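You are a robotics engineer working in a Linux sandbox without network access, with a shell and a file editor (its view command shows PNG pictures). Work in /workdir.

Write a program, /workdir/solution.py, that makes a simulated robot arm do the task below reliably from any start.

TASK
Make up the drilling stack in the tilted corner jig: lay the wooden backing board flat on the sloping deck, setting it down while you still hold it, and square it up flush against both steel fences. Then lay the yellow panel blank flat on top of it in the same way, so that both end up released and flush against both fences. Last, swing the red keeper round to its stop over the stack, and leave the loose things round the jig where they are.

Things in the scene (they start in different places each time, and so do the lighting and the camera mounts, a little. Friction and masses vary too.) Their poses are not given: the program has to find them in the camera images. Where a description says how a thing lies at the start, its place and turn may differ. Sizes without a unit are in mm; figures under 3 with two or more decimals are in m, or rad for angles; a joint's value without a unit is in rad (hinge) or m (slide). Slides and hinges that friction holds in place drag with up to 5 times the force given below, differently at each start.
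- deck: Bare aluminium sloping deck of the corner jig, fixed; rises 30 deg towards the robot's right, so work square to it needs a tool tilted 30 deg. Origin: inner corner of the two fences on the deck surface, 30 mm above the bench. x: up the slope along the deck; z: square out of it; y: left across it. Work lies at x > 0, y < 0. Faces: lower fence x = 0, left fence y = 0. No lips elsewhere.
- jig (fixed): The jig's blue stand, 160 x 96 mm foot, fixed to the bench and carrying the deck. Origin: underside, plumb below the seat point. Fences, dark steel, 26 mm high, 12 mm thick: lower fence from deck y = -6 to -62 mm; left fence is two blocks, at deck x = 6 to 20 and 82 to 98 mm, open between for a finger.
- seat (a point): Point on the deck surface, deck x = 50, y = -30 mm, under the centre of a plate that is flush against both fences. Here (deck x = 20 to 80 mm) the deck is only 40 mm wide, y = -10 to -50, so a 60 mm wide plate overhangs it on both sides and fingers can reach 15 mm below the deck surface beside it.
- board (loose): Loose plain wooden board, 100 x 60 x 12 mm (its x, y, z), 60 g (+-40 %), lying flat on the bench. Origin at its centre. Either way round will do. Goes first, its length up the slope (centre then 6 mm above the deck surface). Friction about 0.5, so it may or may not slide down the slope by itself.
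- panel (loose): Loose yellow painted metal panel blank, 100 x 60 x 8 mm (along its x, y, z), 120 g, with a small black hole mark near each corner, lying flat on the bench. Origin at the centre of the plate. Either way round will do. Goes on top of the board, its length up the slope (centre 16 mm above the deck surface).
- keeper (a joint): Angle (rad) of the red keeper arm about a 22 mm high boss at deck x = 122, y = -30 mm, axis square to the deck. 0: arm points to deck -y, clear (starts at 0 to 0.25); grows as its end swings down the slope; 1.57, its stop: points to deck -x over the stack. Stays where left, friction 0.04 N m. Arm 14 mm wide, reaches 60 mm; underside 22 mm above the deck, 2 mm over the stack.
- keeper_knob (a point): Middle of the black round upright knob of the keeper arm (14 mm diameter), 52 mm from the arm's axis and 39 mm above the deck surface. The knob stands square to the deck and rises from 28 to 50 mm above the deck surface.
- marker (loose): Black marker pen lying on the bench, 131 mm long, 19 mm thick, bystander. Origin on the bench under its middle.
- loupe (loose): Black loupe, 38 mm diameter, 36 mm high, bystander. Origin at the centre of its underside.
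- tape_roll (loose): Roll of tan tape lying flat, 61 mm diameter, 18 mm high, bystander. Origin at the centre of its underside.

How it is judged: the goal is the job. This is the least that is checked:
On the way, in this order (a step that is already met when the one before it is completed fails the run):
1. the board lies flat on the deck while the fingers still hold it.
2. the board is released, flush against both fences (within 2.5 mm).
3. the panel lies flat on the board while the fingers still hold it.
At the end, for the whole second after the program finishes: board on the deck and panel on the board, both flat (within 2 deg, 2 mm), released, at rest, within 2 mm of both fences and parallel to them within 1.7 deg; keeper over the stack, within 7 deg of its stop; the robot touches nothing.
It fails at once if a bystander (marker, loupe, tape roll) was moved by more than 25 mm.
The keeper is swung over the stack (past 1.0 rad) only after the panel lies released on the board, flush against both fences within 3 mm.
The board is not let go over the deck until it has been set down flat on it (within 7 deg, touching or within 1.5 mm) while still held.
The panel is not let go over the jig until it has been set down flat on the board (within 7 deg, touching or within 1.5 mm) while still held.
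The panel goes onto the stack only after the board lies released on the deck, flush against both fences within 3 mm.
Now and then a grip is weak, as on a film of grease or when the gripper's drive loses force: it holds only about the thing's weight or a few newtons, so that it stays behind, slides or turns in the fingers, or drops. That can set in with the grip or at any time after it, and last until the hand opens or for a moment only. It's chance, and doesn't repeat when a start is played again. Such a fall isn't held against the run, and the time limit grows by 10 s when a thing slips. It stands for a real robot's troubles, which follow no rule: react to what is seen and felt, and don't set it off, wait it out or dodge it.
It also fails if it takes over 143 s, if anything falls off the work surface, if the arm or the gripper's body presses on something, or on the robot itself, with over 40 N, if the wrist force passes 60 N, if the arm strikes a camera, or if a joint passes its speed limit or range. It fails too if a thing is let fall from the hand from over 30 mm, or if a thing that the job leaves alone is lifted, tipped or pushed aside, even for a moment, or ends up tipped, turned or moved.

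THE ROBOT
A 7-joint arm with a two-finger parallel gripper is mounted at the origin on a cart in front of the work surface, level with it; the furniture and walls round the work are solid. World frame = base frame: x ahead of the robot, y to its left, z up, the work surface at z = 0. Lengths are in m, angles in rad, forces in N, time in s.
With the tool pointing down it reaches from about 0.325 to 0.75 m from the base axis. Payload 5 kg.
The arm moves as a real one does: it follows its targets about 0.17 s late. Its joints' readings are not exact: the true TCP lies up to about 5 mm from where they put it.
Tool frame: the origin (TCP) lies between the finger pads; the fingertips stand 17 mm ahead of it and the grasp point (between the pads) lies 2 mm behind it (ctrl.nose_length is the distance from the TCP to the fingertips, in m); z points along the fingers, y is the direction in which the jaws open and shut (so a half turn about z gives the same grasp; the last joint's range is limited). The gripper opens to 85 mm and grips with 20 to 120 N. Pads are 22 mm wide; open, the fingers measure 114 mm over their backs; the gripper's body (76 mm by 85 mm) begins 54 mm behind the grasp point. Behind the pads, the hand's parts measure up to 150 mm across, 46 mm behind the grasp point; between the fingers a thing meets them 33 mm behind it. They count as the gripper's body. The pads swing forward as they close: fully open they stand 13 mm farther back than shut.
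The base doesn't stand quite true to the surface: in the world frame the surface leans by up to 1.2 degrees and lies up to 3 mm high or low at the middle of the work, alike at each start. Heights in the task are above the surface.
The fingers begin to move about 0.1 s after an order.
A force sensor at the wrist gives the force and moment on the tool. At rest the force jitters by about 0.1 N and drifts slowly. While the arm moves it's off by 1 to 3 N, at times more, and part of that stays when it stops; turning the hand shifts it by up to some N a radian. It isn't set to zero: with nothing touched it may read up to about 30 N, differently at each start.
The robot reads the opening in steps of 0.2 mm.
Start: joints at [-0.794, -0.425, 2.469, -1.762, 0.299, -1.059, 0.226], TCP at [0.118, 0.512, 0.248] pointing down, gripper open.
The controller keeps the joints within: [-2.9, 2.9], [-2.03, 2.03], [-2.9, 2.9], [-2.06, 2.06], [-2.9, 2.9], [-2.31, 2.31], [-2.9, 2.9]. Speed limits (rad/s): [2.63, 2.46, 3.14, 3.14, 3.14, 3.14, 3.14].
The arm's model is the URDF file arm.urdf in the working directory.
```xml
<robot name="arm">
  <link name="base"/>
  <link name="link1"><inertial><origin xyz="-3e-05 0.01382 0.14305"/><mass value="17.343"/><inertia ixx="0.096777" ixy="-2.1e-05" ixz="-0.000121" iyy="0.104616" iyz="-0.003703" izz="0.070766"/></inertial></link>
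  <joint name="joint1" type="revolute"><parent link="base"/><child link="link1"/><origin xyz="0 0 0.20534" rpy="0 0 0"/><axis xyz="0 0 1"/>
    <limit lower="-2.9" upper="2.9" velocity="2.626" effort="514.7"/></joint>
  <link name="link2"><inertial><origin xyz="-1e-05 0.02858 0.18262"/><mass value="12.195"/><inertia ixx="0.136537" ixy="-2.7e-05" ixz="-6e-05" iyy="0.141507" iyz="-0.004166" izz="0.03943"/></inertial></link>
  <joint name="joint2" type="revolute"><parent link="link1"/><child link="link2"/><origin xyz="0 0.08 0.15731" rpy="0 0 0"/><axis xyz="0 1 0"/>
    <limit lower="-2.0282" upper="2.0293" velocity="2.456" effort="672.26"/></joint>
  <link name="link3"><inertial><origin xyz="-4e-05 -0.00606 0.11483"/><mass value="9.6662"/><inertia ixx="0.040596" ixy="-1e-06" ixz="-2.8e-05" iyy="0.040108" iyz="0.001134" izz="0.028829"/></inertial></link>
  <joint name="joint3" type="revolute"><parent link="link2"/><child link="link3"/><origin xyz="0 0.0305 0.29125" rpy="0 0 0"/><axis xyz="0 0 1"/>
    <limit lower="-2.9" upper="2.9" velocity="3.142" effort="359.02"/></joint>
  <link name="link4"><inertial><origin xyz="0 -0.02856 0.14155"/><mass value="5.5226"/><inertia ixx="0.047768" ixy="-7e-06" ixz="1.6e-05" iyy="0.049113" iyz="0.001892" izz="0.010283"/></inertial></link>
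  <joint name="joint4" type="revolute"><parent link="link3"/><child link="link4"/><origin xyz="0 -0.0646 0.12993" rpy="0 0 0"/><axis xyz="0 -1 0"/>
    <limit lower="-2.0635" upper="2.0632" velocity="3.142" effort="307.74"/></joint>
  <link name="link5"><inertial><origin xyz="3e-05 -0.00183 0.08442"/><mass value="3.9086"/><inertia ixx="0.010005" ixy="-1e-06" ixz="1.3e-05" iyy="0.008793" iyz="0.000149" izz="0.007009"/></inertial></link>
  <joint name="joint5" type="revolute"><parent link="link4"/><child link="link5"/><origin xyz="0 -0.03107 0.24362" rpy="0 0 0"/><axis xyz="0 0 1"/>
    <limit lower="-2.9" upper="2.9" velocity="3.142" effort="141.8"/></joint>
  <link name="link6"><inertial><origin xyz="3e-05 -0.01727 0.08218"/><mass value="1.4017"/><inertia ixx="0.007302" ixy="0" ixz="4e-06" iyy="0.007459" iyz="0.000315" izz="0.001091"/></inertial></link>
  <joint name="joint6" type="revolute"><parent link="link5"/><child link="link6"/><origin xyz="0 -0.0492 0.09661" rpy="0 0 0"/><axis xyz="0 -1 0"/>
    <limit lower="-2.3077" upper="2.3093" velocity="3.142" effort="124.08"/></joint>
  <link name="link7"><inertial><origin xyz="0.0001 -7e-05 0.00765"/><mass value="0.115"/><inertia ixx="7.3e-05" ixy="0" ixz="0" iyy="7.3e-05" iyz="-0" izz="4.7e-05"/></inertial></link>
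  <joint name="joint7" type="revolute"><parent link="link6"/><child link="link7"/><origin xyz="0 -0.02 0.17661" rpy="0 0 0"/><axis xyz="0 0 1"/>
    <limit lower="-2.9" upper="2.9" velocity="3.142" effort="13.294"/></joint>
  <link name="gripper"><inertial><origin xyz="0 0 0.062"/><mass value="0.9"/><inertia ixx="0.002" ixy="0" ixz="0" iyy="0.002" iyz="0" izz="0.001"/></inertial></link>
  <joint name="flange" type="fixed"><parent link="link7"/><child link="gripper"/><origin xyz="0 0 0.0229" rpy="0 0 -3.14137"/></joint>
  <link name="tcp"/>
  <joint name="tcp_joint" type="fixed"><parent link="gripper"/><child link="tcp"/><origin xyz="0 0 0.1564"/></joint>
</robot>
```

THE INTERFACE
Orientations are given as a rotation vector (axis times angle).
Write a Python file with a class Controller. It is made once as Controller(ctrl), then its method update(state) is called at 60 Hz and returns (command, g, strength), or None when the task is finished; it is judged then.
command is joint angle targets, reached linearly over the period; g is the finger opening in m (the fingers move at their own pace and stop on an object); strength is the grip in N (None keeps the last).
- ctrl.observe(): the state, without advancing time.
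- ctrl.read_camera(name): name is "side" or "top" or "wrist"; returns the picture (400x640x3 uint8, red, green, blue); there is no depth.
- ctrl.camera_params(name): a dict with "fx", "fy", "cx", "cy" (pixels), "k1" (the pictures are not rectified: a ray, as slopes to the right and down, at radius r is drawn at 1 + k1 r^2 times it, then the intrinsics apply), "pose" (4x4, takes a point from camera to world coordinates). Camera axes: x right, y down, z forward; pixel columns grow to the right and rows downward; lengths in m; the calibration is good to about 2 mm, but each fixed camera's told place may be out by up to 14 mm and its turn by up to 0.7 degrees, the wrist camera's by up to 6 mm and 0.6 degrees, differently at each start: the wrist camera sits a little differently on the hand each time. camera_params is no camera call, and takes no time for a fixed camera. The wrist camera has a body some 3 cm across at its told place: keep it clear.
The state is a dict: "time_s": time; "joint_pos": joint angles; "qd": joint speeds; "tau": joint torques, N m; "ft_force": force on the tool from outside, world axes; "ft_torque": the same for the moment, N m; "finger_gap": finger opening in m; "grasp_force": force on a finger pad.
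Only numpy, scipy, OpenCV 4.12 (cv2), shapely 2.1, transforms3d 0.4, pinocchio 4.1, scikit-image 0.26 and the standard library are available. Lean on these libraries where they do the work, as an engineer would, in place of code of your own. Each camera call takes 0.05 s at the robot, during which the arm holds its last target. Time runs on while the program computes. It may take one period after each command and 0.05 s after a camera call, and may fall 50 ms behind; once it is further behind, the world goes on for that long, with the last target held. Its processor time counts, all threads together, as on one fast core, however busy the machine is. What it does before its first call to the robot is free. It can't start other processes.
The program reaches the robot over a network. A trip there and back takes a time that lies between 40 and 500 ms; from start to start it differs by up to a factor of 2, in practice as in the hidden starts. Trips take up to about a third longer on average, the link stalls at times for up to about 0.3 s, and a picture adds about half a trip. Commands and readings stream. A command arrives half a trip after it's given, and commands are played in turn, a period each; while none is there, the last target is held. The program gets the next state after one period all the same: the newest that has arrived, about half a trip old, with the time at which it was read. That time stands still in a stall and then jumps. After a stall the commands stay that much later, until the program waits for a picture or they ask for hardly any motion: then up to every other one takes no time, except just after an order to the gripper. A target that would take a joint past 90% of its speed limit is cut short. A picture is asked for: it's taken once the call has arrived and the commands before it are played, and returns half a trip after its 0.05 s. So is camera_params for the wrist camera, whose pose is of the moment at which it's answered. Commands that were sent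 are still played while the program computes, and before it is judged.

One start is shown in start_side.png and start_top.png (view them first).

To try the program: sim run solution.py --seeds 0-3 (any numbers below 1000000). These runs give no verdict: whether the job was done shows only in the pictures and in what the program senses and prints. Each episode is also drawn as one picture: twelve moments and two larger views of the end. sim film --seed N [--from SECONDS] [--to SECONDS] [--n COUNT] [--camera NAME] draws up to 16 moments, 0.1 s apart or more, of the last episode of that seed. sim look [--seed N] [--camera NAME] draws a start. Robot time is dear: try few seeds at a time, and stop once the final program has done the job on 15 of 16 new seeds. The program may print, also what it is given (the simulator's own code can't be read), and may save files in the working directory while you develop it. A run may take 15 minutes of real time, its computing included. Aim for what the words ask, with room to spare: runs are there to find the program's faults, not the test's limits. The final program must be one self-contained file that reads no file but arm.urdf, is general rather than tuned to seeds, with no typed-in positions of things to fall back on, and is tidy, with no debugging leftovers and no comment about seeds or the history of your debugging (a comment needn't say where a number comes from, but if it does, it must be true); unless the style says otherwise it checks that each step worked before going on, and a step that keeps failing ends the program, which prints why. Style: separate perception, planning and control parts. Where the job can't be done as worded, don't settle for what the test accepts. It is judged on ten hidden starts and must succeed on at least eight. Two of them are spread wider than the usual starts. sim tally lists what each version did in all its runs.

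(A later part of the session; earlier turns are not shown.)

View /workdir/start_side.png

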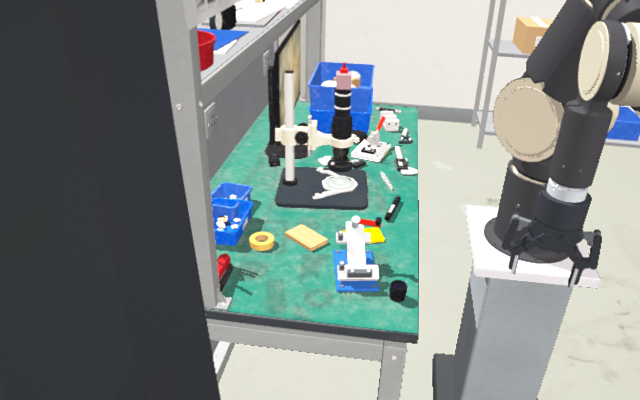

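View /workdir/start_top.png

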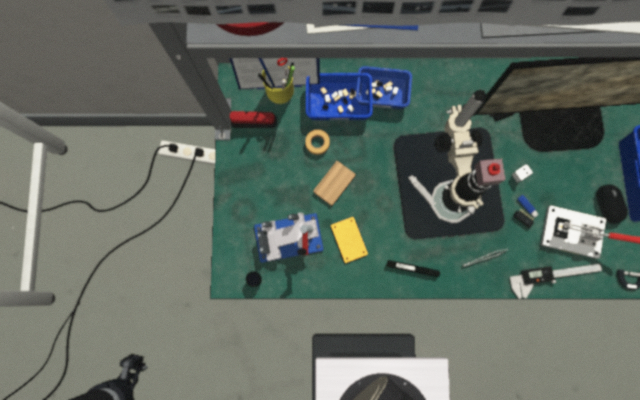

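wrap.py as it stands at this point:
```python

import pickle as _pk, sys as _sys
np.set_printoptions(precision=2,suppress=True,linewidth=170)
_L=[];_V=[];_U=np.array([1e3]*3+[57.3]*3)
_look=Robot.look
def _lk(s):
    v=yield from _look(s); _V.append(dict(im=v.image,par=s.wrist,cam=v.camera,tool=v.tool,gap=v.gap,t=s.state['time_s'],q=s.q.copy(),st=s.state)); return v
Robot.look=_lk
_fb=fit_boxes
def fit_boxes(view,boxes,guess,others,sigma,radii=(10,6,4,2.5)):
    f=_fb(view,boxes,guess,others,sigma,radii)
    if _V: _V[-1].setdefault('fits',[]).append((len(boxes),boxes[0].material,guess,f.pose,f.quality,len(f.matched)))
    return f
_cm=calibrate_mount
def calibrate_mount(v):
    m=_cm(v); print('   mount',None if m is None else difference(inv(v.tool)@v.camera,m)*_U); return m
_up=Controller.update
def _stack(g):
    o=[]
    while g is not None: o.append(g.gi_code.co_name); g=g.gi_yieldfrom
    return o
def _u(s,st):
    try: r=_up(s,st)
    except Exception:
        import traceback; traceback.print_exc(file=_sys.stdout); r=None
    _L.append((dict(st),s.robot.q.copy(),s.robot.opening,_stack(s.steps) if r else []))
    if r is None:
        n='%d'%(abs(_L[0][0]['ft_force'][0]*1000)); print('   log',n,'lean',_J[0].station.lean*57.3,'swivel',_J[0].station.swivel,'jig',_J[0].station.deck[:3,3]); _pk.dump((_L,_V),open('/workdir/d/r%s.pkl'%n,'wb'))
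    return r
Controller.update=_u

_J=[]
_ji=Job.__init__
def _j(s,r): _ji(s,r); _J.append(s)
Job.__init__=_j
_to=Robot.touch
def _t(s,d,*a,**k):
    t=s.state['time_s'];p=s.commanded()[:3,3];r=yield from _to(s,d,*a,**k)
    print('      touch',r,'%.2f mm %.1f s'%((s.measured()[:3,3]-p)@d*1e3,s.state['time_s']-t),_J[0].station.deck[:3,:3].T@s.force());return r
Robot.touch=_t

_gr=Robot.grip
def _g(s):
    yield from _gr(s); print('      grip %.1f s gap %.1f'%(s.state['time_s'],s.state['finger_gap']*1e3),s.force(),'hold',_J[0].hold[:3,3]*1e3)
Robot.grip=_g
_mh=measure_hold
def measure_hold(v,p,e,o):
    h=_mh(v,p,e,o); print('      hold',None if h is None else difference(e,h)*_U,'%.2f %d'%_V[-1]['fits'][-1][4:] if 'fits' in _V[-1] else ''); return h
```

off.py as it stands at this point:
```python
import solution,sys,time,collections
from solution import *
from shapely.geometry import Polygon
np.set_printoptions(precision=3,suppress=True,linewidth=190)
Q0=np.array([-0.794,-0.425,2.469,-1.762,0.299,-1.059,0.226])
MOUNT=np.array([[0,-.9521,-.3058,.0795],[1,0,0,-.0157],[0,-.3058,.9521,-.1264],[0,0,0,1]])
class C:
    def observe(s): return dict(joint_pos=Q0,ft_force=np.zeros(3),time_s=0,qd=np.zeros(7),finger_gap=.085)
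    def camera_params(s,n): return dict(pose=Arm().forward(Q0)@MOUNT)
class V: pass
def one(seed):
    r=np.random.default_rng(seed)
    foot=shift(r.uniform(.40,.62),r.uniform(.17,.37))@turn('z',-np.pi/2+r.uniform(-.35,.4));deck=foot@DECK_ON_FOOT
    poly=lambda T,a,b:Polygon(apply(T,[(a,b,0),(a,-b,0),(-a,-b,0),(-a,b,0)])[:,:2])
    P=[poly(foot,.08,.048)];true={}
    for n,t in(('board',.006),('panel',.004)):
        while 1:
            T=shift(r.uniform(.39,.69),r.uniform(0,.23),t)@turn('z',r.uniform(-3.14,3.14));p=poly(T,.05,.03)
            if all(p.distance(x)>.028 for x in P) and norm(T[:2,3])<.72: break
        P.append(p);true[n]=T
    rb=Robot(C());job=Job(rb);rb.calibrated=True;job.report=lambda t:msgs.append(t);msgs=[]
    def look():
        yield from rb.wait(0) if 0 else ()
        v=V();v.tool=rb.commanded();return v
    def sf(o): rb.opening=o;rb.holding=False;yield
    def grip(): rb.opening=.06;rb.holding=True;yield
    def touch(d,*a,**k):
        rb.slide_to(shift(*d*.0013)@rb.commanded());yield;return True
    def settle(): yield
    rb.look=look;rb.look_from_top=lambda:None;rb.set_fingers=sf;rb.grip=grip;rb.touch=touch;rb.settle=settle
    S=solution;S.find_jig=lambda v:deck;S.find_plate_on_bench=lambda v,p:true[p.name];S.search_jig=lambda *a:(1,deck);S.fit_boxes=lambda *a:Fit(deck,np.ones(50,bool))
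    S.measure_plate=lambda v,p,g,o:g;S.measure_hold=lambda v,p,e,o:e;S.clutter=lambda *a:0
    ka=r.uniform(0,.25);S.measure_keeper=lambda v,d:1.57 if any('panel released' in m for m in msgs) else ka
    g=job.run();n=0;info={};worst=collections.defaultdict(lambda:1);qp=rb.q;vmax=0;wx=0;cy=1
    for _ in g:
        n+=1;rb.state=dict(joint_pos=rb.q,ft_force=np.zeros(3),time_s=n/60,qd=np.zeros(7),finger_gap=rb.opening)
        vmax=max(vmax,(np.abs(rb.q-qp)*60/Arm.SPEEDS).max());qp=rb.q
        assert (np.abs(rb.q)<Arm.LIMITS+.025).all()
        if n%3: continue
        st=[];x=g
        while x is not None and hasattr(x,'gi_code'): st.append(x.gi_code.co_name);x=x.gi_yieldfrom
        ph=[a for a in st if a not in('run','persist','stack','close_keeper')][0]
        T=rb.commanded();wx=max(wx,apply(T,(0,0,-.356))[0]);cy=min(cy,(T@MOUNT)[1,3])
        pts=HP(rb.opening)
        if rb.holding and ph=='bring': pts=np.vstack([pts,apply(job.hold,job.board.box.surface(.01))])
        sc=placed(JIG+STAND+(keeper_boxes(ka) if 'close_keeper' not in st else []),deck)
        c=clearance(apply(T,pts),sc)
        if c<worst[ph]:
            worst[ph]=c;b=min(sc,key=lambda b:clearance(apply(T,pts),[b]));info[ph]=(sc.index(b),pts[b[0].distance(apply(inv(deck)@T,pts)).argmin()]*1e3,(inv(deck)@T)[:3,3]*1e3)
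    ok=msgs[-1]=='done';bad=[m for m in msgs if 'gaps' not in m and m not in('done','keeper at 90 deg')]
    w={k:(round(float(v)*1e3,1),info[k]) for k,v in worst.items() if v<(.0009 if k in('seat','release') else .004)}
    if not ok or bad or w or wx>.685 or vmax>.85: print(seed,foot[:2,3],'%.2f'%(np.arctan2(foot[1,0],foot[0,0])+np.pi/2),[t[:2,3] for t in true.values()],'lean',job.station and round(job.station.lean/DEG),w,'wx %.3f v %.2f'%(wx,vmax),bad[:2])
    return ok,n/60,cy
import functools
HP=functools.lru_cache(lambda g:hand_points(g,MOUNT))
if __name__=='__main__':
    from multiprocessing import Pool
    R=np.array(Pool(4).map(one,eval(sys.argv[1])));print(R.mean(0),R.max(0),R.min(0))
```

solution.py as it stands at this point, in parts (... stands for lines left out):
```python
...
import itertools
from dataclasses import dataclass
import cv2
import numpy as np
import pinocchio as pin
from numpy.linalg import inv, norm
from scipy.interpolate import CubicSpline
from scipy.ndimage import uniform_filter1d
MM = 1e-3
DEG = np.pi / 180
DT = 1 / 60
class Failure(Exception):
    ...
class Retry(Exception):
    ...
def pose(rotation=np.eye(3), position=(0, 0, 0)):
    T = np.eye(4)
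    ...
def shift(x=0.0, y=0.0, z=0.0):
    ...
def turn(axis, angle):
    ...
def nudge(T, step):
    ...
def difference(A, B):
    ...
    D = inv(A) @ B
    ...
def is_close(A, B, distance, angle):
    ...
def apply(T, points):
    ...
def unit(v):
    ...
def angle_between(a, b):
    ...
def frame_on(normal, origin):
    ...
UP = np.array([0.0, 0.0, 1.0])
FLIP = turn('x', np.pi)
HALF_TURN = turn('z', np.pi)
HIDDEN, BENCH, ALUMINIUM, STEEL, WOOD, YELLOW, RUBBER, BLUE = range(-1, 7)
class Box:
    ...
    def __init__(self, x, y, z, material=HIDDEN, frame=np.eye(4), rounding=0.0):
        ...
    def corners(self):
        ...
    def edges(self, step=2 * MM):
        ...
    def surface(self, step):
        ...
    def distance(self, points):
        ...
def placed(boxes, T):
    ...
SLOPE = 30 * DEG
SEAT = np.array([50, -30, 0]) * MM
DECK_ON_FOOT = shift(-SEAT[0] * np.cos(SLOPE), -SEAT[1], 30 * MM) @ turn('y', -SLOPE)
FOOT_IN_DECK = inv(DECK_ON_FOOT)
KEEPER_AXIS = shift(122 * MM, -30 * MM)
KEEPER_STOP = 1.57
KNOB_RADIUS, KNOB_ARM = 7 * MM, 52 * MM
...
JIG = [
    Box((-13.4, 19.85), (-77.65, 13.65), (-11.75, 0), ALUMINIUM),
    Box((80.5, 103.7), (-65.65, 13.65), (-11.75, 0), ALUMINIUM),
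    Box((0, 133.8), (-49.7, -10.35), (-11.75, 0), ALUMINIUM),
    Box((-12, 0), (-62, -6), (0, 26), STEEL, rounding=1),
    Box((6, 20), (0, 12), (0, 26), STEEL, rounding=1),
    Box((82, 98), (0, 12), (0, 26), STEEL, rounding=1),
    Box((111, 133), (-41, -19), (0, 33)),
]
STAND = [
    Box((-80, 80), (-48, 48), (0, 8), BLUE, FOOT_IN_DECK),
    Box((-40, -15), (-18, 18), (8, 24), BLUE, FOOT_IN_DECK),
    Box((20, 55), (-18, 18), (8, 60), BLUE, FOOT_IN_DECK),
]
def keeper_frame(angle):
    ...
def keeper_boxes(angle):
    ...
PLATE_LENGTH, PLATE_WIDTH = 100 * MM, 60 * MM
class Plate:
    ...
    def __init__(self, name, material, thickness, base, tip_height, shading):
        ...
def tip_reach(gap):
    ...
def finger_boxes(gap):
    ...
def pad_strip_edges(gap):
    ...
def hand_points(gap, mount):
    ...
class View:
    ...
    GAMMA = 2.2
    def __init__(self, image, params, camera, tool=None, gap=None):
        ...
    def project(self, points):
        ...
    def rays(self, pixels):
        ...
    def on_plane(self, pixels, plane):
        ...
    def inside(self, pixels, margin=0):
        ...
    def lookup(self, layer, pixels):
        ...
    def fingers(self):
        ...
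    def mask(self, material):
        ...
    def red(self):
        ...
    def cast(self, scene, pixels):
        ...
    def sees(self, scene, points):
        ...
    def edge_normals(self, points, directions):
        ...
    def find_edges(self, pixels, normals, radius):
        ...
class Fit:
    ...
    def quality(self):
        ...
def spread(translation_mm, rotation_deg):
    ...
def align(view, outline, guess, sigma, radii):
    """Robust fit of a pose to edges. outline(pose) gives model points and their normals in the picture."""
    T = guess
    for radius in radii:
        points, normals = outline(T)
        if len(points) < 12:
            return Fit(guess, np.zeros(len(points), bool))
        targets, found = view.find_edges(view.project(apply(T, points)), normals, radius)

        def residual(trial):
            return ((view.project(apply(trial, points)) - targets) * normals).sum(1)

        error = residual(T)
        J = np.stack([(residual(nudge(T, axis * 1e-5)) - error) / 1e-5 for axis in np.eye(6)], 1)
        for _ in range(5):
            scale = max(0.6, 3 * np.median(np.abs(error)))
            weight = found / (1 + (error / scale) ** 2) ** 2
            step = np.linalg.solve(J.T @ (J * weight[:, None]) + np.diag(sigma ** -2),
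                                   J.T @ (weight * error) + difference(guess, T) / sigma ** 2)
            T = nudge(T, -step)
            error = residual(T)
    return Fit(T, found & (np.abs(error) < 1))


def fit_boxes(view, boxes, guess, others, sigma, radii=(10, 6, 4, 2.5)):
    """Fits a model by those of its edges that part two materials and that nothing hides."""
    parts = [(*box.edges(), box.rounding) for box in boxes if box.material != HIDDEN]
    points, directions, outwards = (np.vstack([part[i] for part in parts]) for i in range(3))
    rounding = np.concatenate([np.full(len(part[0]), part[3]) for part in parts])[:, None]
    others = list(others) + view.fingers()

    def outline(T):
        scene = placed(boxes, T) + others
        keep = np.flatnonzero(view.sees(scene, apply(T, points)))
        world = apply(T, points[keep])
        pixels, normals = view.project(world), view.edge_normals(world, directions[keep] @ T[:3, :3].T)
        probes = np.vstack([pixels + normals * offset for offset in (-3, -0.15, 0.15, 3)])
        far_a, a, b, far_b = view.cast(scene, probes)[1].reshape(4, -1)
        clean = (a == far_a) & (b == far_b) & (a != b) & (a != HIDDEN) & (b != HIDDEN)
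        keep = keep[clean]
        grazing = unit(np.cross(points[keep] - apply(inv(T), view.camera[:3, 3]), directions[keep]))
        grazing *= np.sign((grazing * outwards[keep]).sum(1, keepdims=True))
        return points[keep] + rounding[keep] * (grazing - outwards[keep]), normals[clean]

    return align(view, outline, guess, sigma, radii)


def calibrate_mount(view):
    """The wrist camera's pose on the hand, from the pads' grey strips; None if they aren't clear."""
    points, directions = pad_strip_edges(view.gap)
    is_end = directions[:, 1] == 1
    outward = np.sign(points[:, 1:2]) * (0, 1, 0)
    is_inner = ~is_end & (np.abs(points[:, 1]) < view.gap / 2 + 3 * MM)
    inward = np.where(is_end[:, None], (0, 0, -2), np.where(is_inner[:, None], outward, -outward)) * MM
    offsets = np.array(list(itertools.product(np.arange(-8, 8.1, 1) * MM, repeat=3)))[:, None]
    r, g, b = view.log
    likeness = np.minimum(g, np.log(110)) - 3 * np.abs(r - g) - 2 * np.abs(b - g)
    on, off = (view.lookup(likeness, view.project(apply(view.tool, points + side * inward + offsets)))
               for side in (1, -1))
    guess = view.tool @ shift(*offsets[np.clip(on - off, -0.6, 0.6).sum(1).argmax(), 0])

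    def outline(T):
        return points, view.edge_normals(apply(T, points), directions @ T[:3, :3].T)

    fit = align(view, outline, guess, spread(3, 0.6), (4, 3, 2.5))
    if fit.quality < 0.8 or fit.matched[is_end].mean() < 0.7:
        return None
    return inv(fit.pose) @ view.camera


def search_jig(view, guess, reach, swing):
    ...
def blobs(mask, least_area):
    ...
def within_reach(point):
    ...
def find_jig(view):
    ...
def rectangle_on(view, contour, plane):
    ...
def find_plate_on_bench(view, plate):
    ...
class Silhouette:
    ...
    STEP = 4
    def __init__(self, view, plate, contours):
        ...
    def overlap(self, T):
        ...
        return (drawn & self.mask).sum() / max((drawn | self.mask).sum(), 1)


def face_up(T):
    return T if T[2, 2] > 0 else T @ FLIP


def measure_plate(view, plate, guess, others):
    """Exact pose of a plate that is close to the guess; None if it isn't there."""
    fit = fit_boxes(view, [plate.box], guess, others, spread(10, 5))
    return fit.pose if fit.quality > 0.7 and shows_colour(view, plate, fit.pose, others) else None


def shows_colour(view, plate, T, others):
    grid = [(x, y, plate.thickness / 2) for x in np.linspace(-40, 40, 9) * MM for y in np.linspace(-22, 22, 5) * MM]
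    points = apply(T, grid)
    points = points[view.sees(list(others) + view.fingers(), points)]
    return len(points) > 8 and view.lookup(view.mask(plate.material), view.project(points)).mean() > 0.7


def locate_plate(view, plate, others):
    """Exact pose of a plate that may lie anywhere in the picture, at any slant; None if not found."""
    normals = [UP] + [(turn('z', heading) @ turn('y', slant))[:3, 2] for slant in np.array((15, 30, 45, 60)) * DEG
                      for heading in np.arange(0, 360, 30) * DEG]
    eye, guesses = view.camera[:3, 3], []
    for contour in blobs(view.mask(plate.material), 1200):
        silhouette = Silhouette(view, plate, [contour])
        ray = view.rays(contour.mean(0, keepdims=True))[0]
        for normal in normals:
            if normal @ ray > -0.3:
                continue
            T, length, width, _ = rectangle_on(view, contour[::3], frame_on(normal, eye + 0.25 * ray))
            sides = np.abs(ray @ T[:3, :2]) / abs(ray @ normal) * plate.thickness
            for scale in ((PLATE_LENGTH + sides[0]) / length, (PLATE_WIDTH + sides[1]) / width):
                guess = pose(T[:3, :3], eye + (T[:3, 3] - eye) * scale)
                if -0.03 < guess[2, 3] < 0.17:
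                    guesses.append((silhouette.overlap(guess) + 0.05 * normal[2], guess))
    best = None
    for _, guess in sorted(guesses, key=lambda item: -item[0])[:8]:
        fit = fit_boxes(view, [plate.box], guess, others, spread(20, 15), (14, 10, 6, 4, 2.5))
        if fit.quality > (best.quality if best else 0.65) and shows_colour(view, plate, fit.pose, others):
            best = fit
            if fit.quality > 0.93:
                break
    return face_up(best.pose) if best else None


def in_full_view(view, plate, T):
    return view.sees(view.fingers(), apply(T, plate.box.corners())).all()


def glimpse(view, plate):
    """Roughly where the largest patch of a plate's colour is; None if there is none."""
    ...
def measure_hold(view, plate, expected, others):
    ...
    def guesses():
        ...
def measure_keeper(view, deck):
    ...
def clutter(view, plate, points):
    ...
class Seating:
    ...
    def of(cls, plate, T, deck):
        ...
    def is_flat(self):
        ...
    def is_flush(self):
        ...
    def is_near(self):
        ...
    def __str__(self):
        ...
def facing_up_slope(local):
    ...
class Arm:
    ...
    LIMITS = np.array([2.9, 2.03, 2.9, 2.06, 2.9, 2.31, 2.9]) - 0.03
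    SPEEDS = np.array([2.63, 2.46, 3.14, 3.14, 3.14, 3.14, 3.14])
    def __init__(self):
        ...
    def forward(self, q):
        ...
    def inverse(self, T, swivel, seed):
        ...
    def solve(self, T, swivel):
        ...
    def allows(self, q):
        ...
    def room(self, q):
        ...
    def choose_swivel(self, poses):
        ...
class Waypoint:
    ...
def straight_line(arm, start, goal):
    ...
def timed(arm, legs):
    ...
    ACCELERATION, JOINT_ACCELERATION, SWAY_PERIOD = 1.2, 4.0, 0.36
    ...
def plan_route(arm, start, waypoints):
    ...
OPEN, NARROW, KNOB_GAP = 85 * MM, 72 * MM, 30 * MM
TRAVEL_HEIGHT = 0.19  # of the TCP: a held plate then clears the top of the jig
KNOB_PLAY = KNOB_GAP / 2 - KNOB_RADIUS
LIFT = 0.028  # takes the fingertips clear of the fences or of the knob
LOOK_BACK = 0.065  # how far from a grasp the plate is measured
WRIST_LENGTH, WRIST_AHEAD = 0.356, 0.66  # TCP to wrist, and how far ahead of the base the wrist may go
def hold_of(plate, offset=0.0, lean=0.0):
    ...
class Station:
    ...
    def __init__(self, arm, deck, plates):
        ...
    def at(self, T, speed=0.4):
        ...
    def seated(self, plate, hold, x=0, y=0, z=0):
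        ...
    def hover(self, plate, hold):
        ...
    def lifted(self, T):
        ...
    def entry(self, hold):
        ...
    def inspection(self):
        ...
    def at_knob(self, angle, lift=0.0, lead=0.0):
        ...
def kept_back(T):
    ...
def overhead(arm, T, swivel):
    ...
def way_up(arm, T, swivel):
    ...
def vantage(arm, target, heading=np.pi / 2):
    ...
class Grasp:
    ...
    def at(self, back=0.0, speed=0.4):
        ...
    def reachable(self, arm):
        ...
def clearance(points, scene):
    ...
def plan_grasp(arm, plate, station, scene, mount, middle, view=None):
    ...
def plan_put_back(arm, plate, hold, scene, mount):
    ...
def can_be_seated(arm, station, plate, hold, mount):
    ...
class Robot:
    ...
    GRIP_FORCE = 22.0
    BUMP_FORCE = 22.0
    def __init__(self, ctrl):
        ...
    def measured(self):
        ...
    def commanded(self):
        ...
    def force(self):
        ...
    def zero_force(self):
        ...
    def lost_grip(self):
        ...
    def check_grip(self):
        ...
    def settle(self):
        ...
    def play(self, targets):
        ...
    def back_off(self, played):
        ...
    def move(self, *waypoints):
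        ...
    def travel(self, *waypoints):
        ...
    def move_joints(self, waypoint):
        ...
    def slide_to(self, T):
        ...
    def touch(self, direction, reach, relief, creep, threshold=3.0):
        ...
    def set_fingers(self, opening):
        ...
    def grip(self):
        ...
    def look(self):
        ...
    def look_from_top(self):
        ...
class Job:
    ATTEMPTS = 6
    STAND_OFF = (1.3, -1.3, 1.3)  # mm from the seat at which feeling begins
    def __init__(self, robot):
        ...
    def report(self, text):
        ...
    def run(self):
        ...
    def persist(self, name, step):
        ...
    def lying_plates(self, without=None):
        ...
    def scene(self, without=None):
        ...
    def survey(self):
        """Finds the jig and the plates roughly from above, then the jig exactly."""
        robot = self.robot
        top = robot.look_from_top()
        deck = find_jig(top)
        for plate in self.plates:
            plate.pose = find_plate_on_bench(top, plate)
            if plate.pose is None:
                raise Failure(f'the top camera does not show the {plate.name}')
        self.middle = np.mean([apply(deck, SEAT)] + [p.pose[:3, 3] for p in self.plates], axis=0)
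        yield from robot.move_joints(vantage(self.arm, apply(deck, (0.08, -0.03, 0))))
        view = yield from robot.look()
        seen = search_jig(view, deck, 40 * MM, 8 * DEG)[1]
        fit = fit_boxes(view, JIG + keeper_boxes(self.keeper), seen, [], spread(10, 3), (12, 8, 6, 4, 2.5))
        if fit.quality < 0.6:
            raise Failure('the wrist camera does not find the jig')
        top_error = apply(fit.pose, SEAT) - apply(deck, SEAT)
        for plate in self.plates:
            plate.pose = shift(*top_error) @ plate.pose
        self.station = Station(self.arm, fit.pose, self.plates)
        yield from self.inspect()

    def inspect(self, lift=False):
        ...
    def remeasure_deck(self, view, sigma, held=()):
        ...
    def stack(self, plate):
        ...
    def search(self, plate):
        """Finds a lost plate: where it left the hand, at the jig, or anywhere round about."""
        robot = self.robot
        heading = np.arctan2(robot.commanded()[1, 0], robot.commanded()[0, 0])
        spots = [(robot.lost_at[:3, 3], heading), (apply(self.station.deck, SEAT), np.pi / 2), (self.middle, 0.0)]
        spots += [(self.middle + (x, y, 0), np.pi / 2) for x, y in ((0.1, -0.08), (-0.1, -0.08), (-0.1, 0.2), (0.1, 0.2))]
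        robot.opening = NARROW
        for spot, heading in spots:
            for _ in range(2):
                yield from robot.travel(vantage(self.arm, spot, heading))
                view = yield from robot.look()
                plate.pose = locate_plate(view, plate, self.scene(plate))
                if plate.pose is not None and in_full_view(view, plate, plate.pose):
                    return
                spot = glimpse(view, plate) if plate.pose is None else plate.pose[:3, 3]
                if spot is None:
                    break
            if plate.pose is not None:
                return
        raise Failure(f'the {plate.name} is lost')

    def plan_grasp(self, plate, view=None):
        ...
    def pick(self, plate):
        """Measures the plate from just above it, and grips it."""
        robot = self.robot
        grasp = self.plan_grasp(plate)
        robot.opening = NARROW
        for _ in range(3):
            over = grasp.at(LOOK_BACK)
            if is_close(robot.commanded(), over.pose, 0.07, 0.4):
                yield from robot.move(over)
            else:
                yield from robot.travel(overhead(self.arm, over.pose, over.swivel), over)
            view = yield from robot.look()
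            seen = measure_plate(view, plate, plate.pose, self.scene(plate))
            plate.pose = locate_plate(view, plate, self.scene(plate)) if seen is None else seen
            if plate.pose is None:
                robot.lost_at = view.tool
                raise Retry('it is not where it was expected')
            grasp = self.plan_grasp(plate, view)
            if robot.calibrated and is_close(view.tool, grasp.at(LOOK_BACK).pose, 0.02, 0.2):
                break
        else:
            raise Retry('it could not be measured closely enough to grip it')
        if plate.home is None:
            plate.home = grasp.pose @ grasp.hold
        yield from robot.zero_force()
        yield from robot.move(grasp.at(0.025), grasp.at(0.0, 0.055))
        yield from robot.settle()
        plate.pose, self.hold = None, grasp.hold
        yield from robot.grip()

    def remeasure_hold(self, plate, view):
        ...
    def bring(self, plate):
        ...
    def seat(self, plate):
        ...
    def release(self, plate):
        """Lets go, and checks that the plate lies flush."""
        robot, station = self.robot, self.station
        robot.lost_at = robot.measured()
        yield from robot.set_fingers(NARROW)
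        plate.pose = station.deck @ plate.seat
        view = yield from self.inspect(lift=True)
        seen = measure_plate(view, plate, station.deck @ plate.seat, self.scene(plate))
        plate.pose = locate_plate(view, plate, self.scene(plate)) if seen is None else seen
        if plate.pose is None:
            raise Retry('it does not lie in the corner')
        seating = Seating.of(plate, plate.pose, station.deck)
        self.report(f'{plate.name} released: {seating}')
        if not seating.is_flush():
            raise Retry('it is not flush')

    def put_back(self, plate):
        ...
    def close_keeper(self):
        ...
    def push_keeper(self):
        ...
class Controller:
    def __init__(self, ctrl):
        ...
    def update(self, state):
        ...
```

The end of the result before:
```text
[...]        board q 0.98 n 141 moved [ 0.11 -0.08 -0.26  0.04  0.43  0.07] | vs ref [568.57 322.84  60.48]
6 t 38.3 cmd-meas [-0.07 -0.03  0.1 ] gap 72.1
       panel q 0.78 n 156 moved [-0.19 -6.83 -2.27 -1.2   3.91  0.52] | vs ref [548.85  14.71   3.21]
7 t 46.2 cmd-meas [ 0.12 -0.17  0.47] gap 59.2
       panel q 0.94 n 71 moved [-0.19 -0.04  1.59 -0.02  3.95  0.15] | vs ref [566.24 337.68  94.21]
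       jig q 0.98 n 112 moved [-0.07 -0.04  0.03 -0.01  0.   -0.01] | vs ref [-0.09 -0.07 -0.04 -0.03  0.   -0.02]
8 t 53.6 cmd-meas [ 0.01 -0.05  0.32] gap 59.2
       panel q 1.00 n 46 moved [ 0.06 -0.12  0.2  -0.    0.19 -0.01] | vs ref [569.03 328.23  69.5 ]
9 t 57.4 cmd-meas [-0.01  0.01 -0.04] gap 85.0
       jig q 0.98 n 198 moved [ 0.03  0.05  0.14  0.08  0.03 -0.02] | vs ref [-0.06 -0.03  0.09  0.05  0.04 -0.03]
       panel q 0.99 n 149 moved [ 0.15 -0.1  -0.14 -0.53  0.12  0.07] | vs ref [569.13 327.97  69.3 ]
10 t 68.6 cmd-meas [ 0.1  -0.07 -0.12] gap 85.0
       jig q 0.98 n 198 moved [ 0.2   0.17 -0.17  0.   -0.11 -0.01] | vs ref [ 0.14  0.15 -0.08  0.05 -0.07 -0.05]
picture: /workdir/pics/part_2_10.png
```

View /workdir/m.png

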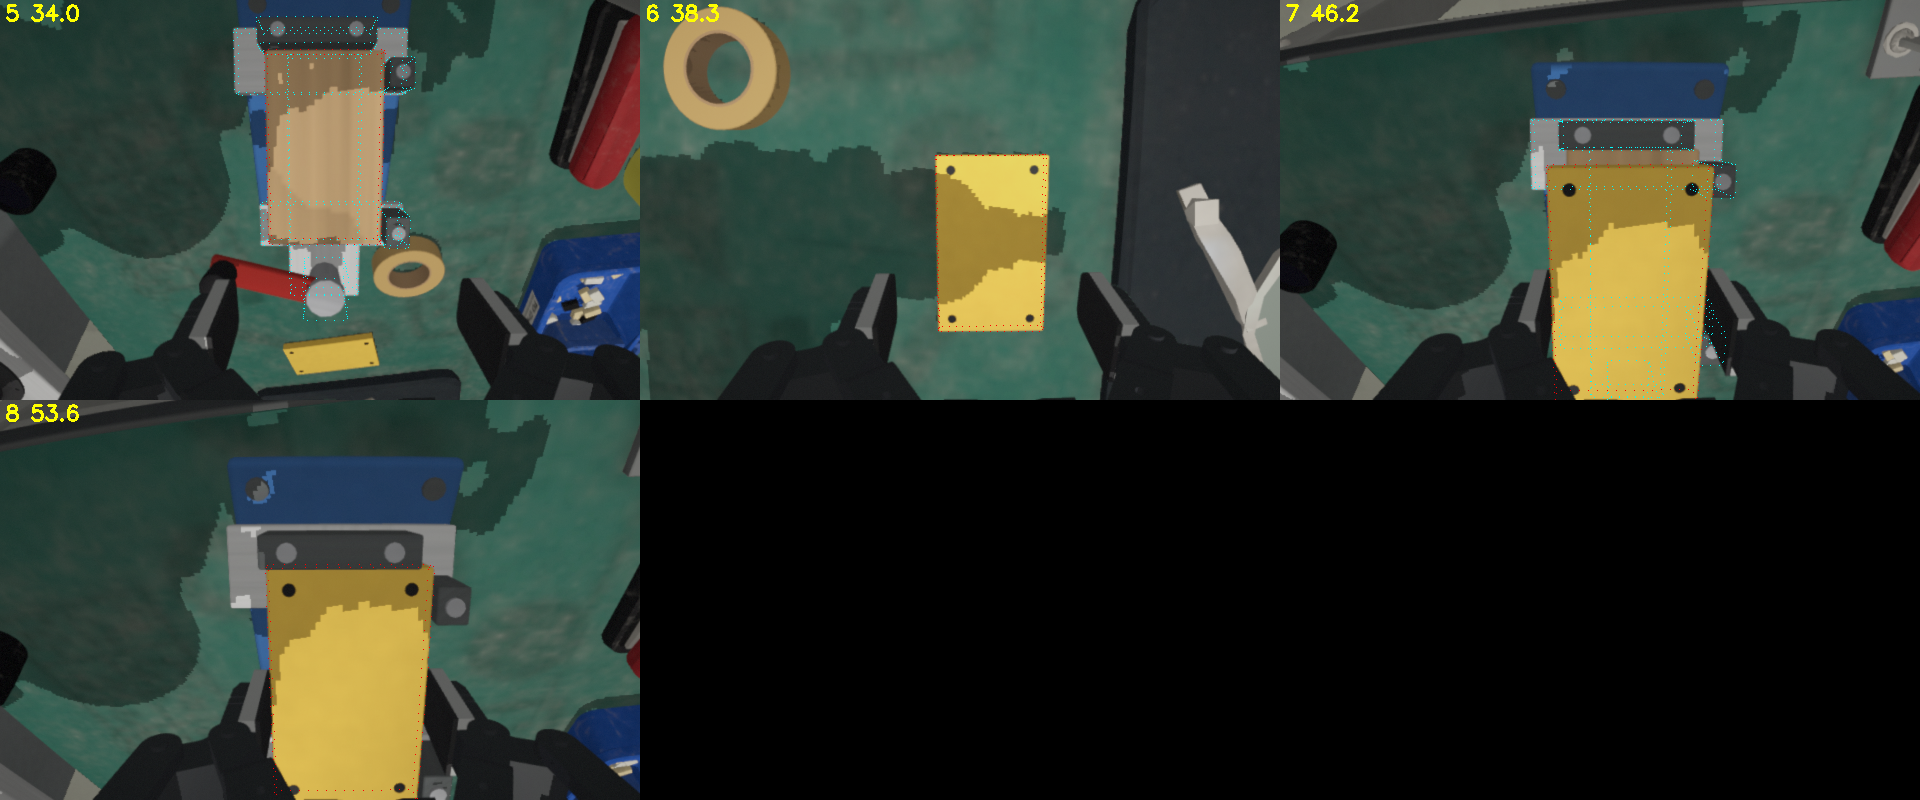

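```bash
cd /workdir; cat > t10.py <<'E'
from solution import *
import pickle,glob,solution
np.set_printoptions(precision=2,suppress=True,linewidth=190)
U=np.array([1e3]*3+[57.3]*3)
L,V=pickle.load(open('d/r2083.pkl','rb'));v=V[6];w=View(v['im'],v['par'],v['cam'],v['tool'],v['gap'])
n,m,g,p,q,c=v['fits'][0];pl=Plate('',m,8,0,0,.08)
al=solution.align;ims=[]
for rad in [(10,),(10,6),(10,6,4,2.5),(20,10,6,4,2.5)]:
    im=cv2.resize(v['im'][...,::-1],None,fx=3,fy=3,interpolation=cv2.INTER_CUBIC)
    def a2(view,outline,g,s,r):
        f=al(view,outline,g,s,r);p,n=outline(f.pose);px=view.project(apply(f.pose,p));t,ok=view.find_edges(px,n,2.5)
        for a,b_,o in zip(px,t,ok): cv2.circle(im,tuple(np.round((a+.5)*3-.5).astype(int)),2,(0,255,0) if o and norm(a-b_)<1 else (0,0,255) if o else (255,0,255),-1)
        return f
    solution.align=a2;f=fit_boxes(w,[pl.box],g,[],spread(10,5),rad);print(f.quality,difference(g,f.pose)*U);ims.append(im[400:1050,830:1290])
cv2.imwrite('m.png',np.hstack(ims))
for f in sorted(glob.glob('d/r*.pkl')):
    L,V=pickle.load(open(f,'rb'));print(f,[('%d:%.2f'%(x[1],x[4])) for v in V for x in v.get('fits',[])])
E
python t10.py
```

View /workdir/m.png

```text
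0.35802469135802467 [ 4.86 -6.37 -2.48 -6.62 26.72  2.68]
0.6730769230769231 [ 0.56 -6.28 -7.77  2.38 17.74  0.43]
0.782051282051282 [-0.19 -6.83 -2.27 -1.2   3.91  0.52]
1.0 [ 0.1  -6.98  0.75 -0.72  0.26  0.27]
d/r103.pkl ['1:0.97', '1:0.99', '3:1.00', '3:0.99', '1:1.00', '3:1.00', '1:0.99', '3:1.00', '4:1.00', '4:1.00', '1:1.00', '4:1.00', '1:0.99', '4:1.00', '1:0.99']
d/r1174.pkl ['1:0.97', '1:0.97', '3:0.99', '3:0.89', '1:1.00', '3:0.76', '3:0.75', '3:0.76', '3:0.84', '1:0.98', '3:1.00', '4:1.00', '4:0.88', '1:1.00', '4:0.78', '4:0.81', '1:0.96', '4:1.00', '1:0.98']
d/r1591.pkl ['1:0.95', '1:0.96', '3:0.90', '3:0.97', '1:1.00', '3:1.00', '1:0.92', '3:0.96', '4:0.93', '4:1.00', '1:1.00', '4:0.96', '1:0.88', '4:0.97', '1:0.92']
d/r2083.pkl ['1:0.96', '1:0.97', '3:1.00', '3:0.95', '1:1.00', '3:1.00', '1:0.97', '3:0.98', '4:0.78', '4:0.94', '1:0.98', '4:1.00', '1:0.98', '4:0.99', '1:0.98']
d/r250.pkl ['1:0.89', '1:0.91', '3:0.99', '3:1.00', '1:0.95', '3:1.00', '1:0.85', '3:1.00', '4:0.99', '4:0.99', '1:0.97', '4:1.00', '1:0.85', '4:0.99', '1:0.84']
d/r2632.pkl ['1:0.96', '1:0.99', '3:1.00', '3:1.00', '1:0.97', '3:1.00', '1:0.99', '3:0.97', '4:0.96', '4:1.00', '1:0.93', '4:1.00', '1:0.97', '4:0.98', '1:0.99']
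d/r2815.pkl ['1:0.94', '1:0.97', '3:0.90', '3:0.99', '1:1.00', '3:1.00', '1:0.94', '3:0.97', '4:1.00', '4:1.00', '1:1.00', '4:1.00', '1:0.94', '4:0.99', '1:0.92']
d/r2932.pkl ['1:0.95', '1:0.98', '3:0.95', '3:0.99', '1:1.00', '3:1.00', '1:0.95', '3:0.99', '4:1.00', '4:1.00', '1:1.00', '4:1.00', '1:0.97', '4:0.97', '1:0.95']
d/r397070.pkl ['1:0.91', '1:0.98', '3:0.99', '3:1.00', '1:0.96', '3:0.98', '1:0.95', '3:0.96', '4:0.90', '4:0.99', '1:0.99', '4:0.99', '1:0.94', '4:0.99', '1:0.96']
d/r4498.pkl ['1:0.84', '1:0.95', '3:0.99', '3:0.96', '1:0.98', '3:1.00', '1:0.87', '3:0.98', '4:0.99', '4:0.96', '1:0.98', '4:1.00', '1:0.83', '4:0.99', '1:0.83']
d/r6914.pkl ['1:0.89', '1:0.94', '3:1.00', '3:0.86', '1:1.00', '3:0.76', '3:0.95', '1:0.92', '3:0.98', '4:0.99', '4:0.90', '1:1.00', '4:0.82', '1:0.91', '4:1.00', '1:0.90']
```

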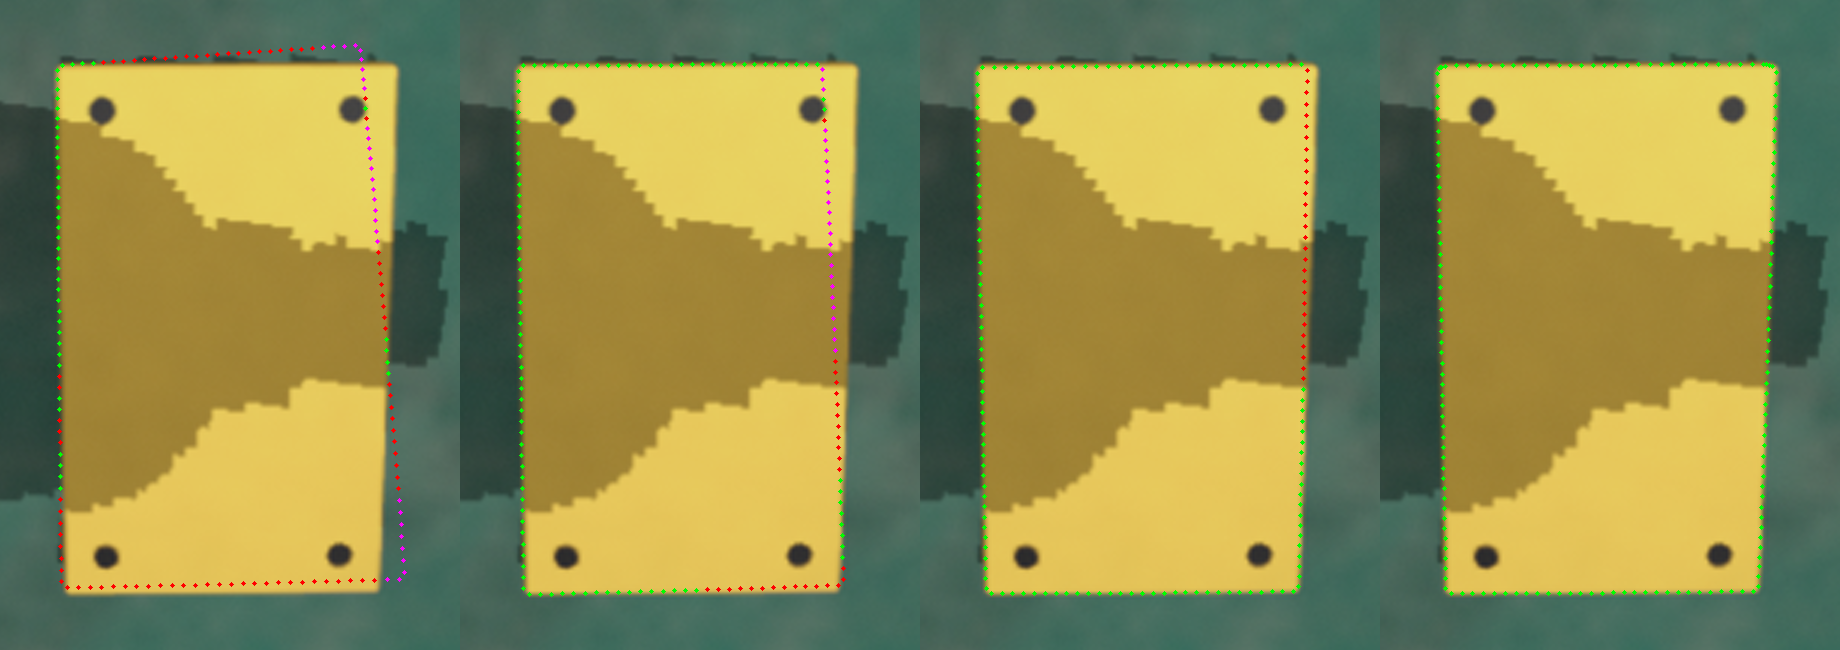

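```bash
cd /workdir; python - <<'E'
s=open('solution.py').read()
def rep(a,b):
    global s
    assert s.count(a)==1,(s.count(a),a); s=s.replace(a,b)
def between(a,b,new):
    global s
    i=s.index(a);j=s.index(b,i);s=s[:i]+new+s[j:]
rep('''    T = guess
    for radius in radii:
''','''    T = guess
    for count, radius in enumerate(radii + (3,) * 5, 1):
''')
rep('''    """Robust fit of a pose to edges. outline(pose) gives model points and their normals in the picture."""''','''    """Robust fit of a pose to edges, sought within shrinking radii and then until the pose stays put.

    outline(pose) gives model points and their normals in the picture. sigma says how good the guess is.
    """''')
rep("        error = residual(T)\n        J =","        error = first_error = residual(T)\n        J =")
rep("weight = found / (1 + (error / scale) ** 2) ** 2","weight = found / (1 + (error / scale) ** 2) ** 2 / max(1, scale) ** 2")
rep("""            error = residual(T)
    return Fit""","""            error = residual(T)
        if count >= len(radii) and np.abs(error - first_error).max() < 0.25:
            break
    return Fit""")
between("def measure_plate(","def shows_colour","")
between("def locate_plate(","def in_full_view",'''def plate_guesses(view, plate):
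    """Poses, at any slant, that would explain the patches of a plate's colour; the likeliest first."""
    normals = [UP] + [(turn('z', heading) @ turn('y', slant))[:3, 2] for slant in np.array((15, 30, 45, 60)) * DEG
                      for heading in np.arange(0, 360, 30) * DEG]
    eye, guesses = view.camera[:3, 3], []
    for contour in blobs(view.mask(plate.material), 1200):
        silhouette = Silhouette(view, plate, [contour])
        ray = view.rays(contour.mean(0, keepdims=True))[0]
        for normal in normals:
            if normal @ ray > -0.3:
                continue
            T, length, width, _ = rectangle_on(view, contour[::3], frame_on(normal, eye + 0.25 * ray))
            sides = np.abs(ray @ T[:3, :2]) / abs(ray @ normal) * plate.thickness
            for scale in ((PLATE_LENGTH + sides[0]) / length, (PLATE_WIDTH + sides[1]) / width):
                guess = pose(T[:3, :3], eye + (T[:3, 3] - eye) * scale)
                if -0.03 < guess[2, 3] < 0.17:
                    guesses.append((silhouette.overlap(guess) + 0.05 * normal[2], guess))
    return [guess for _, guess in sorted(guesses, key=lambda item: -item[0])[:8]]


def locate_plate(view, plate, others):
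    """Exact pose of a plate, tried first where it is thought to lie and then anywhere; None if not found."""

    def trials():
        if plate.pose is not None:
            yield plate.pose, spread((10, 10, 5), 2), (8, 5, 3)
            yield plate.pose, spread((10, 10, 5), 2), (28, 16, 8, 5, 3)
        for guess in plate_guesses(view, plate):
            yield guess, spread(15, 8), (14, 10, 6, 4, 3)

    best = None
    for guess, sigma, radii in trials():
        fit = fit_boxes(view, [plate.box], guess, others, sigma, radii)
        if fit.quality > (best.quality + 0.02 if best else 0.72) and shows_colour(view, plate, fit.pose, others):
            best = fit
            if fit.quality > 0.92:
                break
    return face_up(best.pose) if best else None


''')
rep("""            seen = measure_plate(view, plate, plate.pose, self.scene(plate))
            plate.pose = locate_plate(view, plate, self.scene(plate)) if seen is None else seen
""","""            plate.pose = locate_plate(view, plate, self.scene(plate))
""")
rep("""        seen = measure_plate(view, plate, station.deck @ plate.seat, self.scene(plate))
        plate.pose = locate_plate(view, plate, self.scene(plate)) if seen is None else seen
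""","""        plate.pose = locate_plate(view, plate, self.scene(plate))
""")
s=s.replace("(10, 6, 4, 2.5)","(10, 6, 4, 3)").replace("(12, 8, 6, 4, 2.5)","(12, 8, 6, 4, 3)").replace("(4, 3, 2.5)","(4, 3)")
open('solution.py','w').write(s)
E
sed -i 's/radii=(10,6,4,2.5)/radii=(10,6,4,3)/' wrap.py
sed -i 's/S.measure_plate=lambda v,p,g,o:g/S.locate_plate=lambda v,p,o:p.pose/' off.py
cat > t11.py <<'E'
from solution import *
import pickle,glob,time
np.set_printoptions(precision=1,suppress=True,linewidth=190)
U=np.array([1e3]*3+[57.3]*3);r=np.random.default_rng(0)
for f in sorted(glob.glob('d/r*.pkl')):
    L,V=pickle.load(open(f,'rb'));out=[]
    for v in V:
        fs=v.get('fits',[])
        jig=[x for x in fs if x[0]>1]
        if jig: deck=jig[-1][3]
        ps=[x for x in fs if x[0]==1]
        if v['gap']<.065 or not ps: continue
        n,m,g,p,q,c=ps[0];w=View(v['im'],v['par'],v['cam'],v['tool'],v['gap'])
        pl=Plate('',m,12 if m==3 else 8,0,0,.16 if m==3 else .08);b=Plate('',3,12,0,0,.16)
        oth=placed(JIG+STAND+keeper_boxes(.12),deck)+([(b.box,deck@b.seat)] if m==4 else [])
        pl.pose=g;t=time.time();ref=locate_plate(w,pl,oth);t=time.time()-t;E=[]
        for k in range(7):
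            pl.pose=None if k==0 else nudge(g,r.uniform(-1,1,6)*spread((15,15,4),(1,1,6)));x=locate_plate(w,pl,oth)
            if x is None: E.append([99,99]);continue
            if x[:3,0]@ref[:3,0]<0: x=x@HALF_TURN
            d=difference(ref,x)*U;E.append([norm(d[:3]),norm(d[3:])])
        out.append('%.2fs d%s none%s pert%s'%(t,np.array([norm((difference(p,ref)*U)[a:a+3]) for a in(0,3)]),np.array(E[0]),np.max(E[1:],0)))
    print(f,' | '.join(out))
E
python t11.py
```

```text
d/r103.pkl 0.01s d[0. 0.] none[0. 0.] pert[0.  0.1] | 0.01s d[0. 0.] none[0.  0.1] pert[0.1 0.2] | 0.01s d[0.1 0. ] none[0. 0.] pert[0.  0.1] | 0.01s d[0. 0.] none[0.  0.1] pert[0.  0.2]
d/r1174.pkl 0.01s d[0.1 0.2] none[0. 0.] pert[0.  0.1] | 0.01s d[0. 0.] none[0.  0.2] pert[0.  0.2] | 0.01s d[0.1 0.1] none[0. 0.] pert[0.  0.1] | 0.01s d[0. 0.] none[0. 0.] pert[0.1 0.2]
d/r1591.pkl 0.09s d[0.9 1.4] none[0.  0.2] pert[0.  0.2] | 0.01s d[0.  0.1] none[3.7 6.3] pert[3.7 6.3] | 0.02s d[0. 0.] none[0.  0.1] pert[0.1 0.1] | 0.01s d[0. 0.] none[0.  0.2] pert[0.  0.2]
d/r2083.pkl 0.01s d[0.  0.1] none[0.  0.1] pert[0.1 0.1] | 0.01s d[0. 0.] none[0.  0.3] pert[0.  0.4] | 0.03s d[3.1 3.7] none[0.  0.1] pert[0.  0.1] | 0.01s d[0.  0.1] none[0.  0.3] pert[0.  0.2]
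d/r250.pkl 0.01s d[0. 0.] none[0.  0.1] pert[0.1 0.1] | 0.01s d[0.  0.1] none[0.  0.4] pert[0.1 0.4] | 0.01s d[0.  0.1] none[0. 0.] pert[0.  0.1] | 0.01s d[0. 0.] none[0.  0.1] pert[0.  0.2]
d/r2632.pkl 0.01s d[0.  0.1] none[0.  0.1] pert[0.1 0.1] | 0.01s d[0. 0.] none[0.  0.2] pert[0.  0.3] | 0.01s d[0. 0.] none[0.  0.1] pert[0.  0.1] | 0.01s d[0. 0.] none[0. 0.] pert[0.  0.2]
d/r2815.pkl 0.03s d[0.5 0.8] none[0.2 0.4] pert[0.8 1.1] | 0.01s d[0.  0.1] none[0.  0.1] pert[0.1 0.3] | 0.01s d[0.  0.1] none[0.  0.1] pert[0.  0.1] | 0.01s d[0. 0.] none[0. 0.] pert[0.  0.2]
d/r2932.pkl 0.01s d[0.1 0.1] none[0.1 0.1] pert[0.1 0.2] | 0.01s d[0.  0.1] none[99 99] pert[0.1 0.6] | 0.01s d[0.  0.1] none[0.  0.1] pert[0.  0.1] | 0.01s d[0.  0.1] none[0.  0.1] pert[0.1 0.3]
d/r397070.pkl 0.03s d[0.1 0.1] none[0.  0.1] pert[0.  0.1] | 0.01s d[0.1 0.1] none[0.  0.2] pert[0.  0.2] | 0.06s d[1.  0.7] none[0. 0.] pert[0. 0.] | 0.01s d[0.4 0.1] none[0.  0.1] pert[0.  0.2]
d/r4498.pkl 0.01s d[0.1 0.1] none[0. 0.] pert[0.2 0.3] | 0.01s d[0.  0.1] none[0.1 0.3] pert[0.1 0.3] | 0.01s d[0.1 0.1] none[0.1 0.1] pert[0.1 0.1] | 0.01s d[0.  0.1] none[0.1 0.1] pert[0.1 0.3]
d/r6914.pkl 0.01s d[0.1 0.2] none[0.1 0.1] pert[0.1 0.1] | 0.01s d[0.  0.1] none[99 99] pert[0.  0.2] | 0.01s d[0. 0.] none[0.  0.2] pert[0.1 0.1] | 0.01s d[0.  0.1] none[0.  0.2] pert[0.  0.2]
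```

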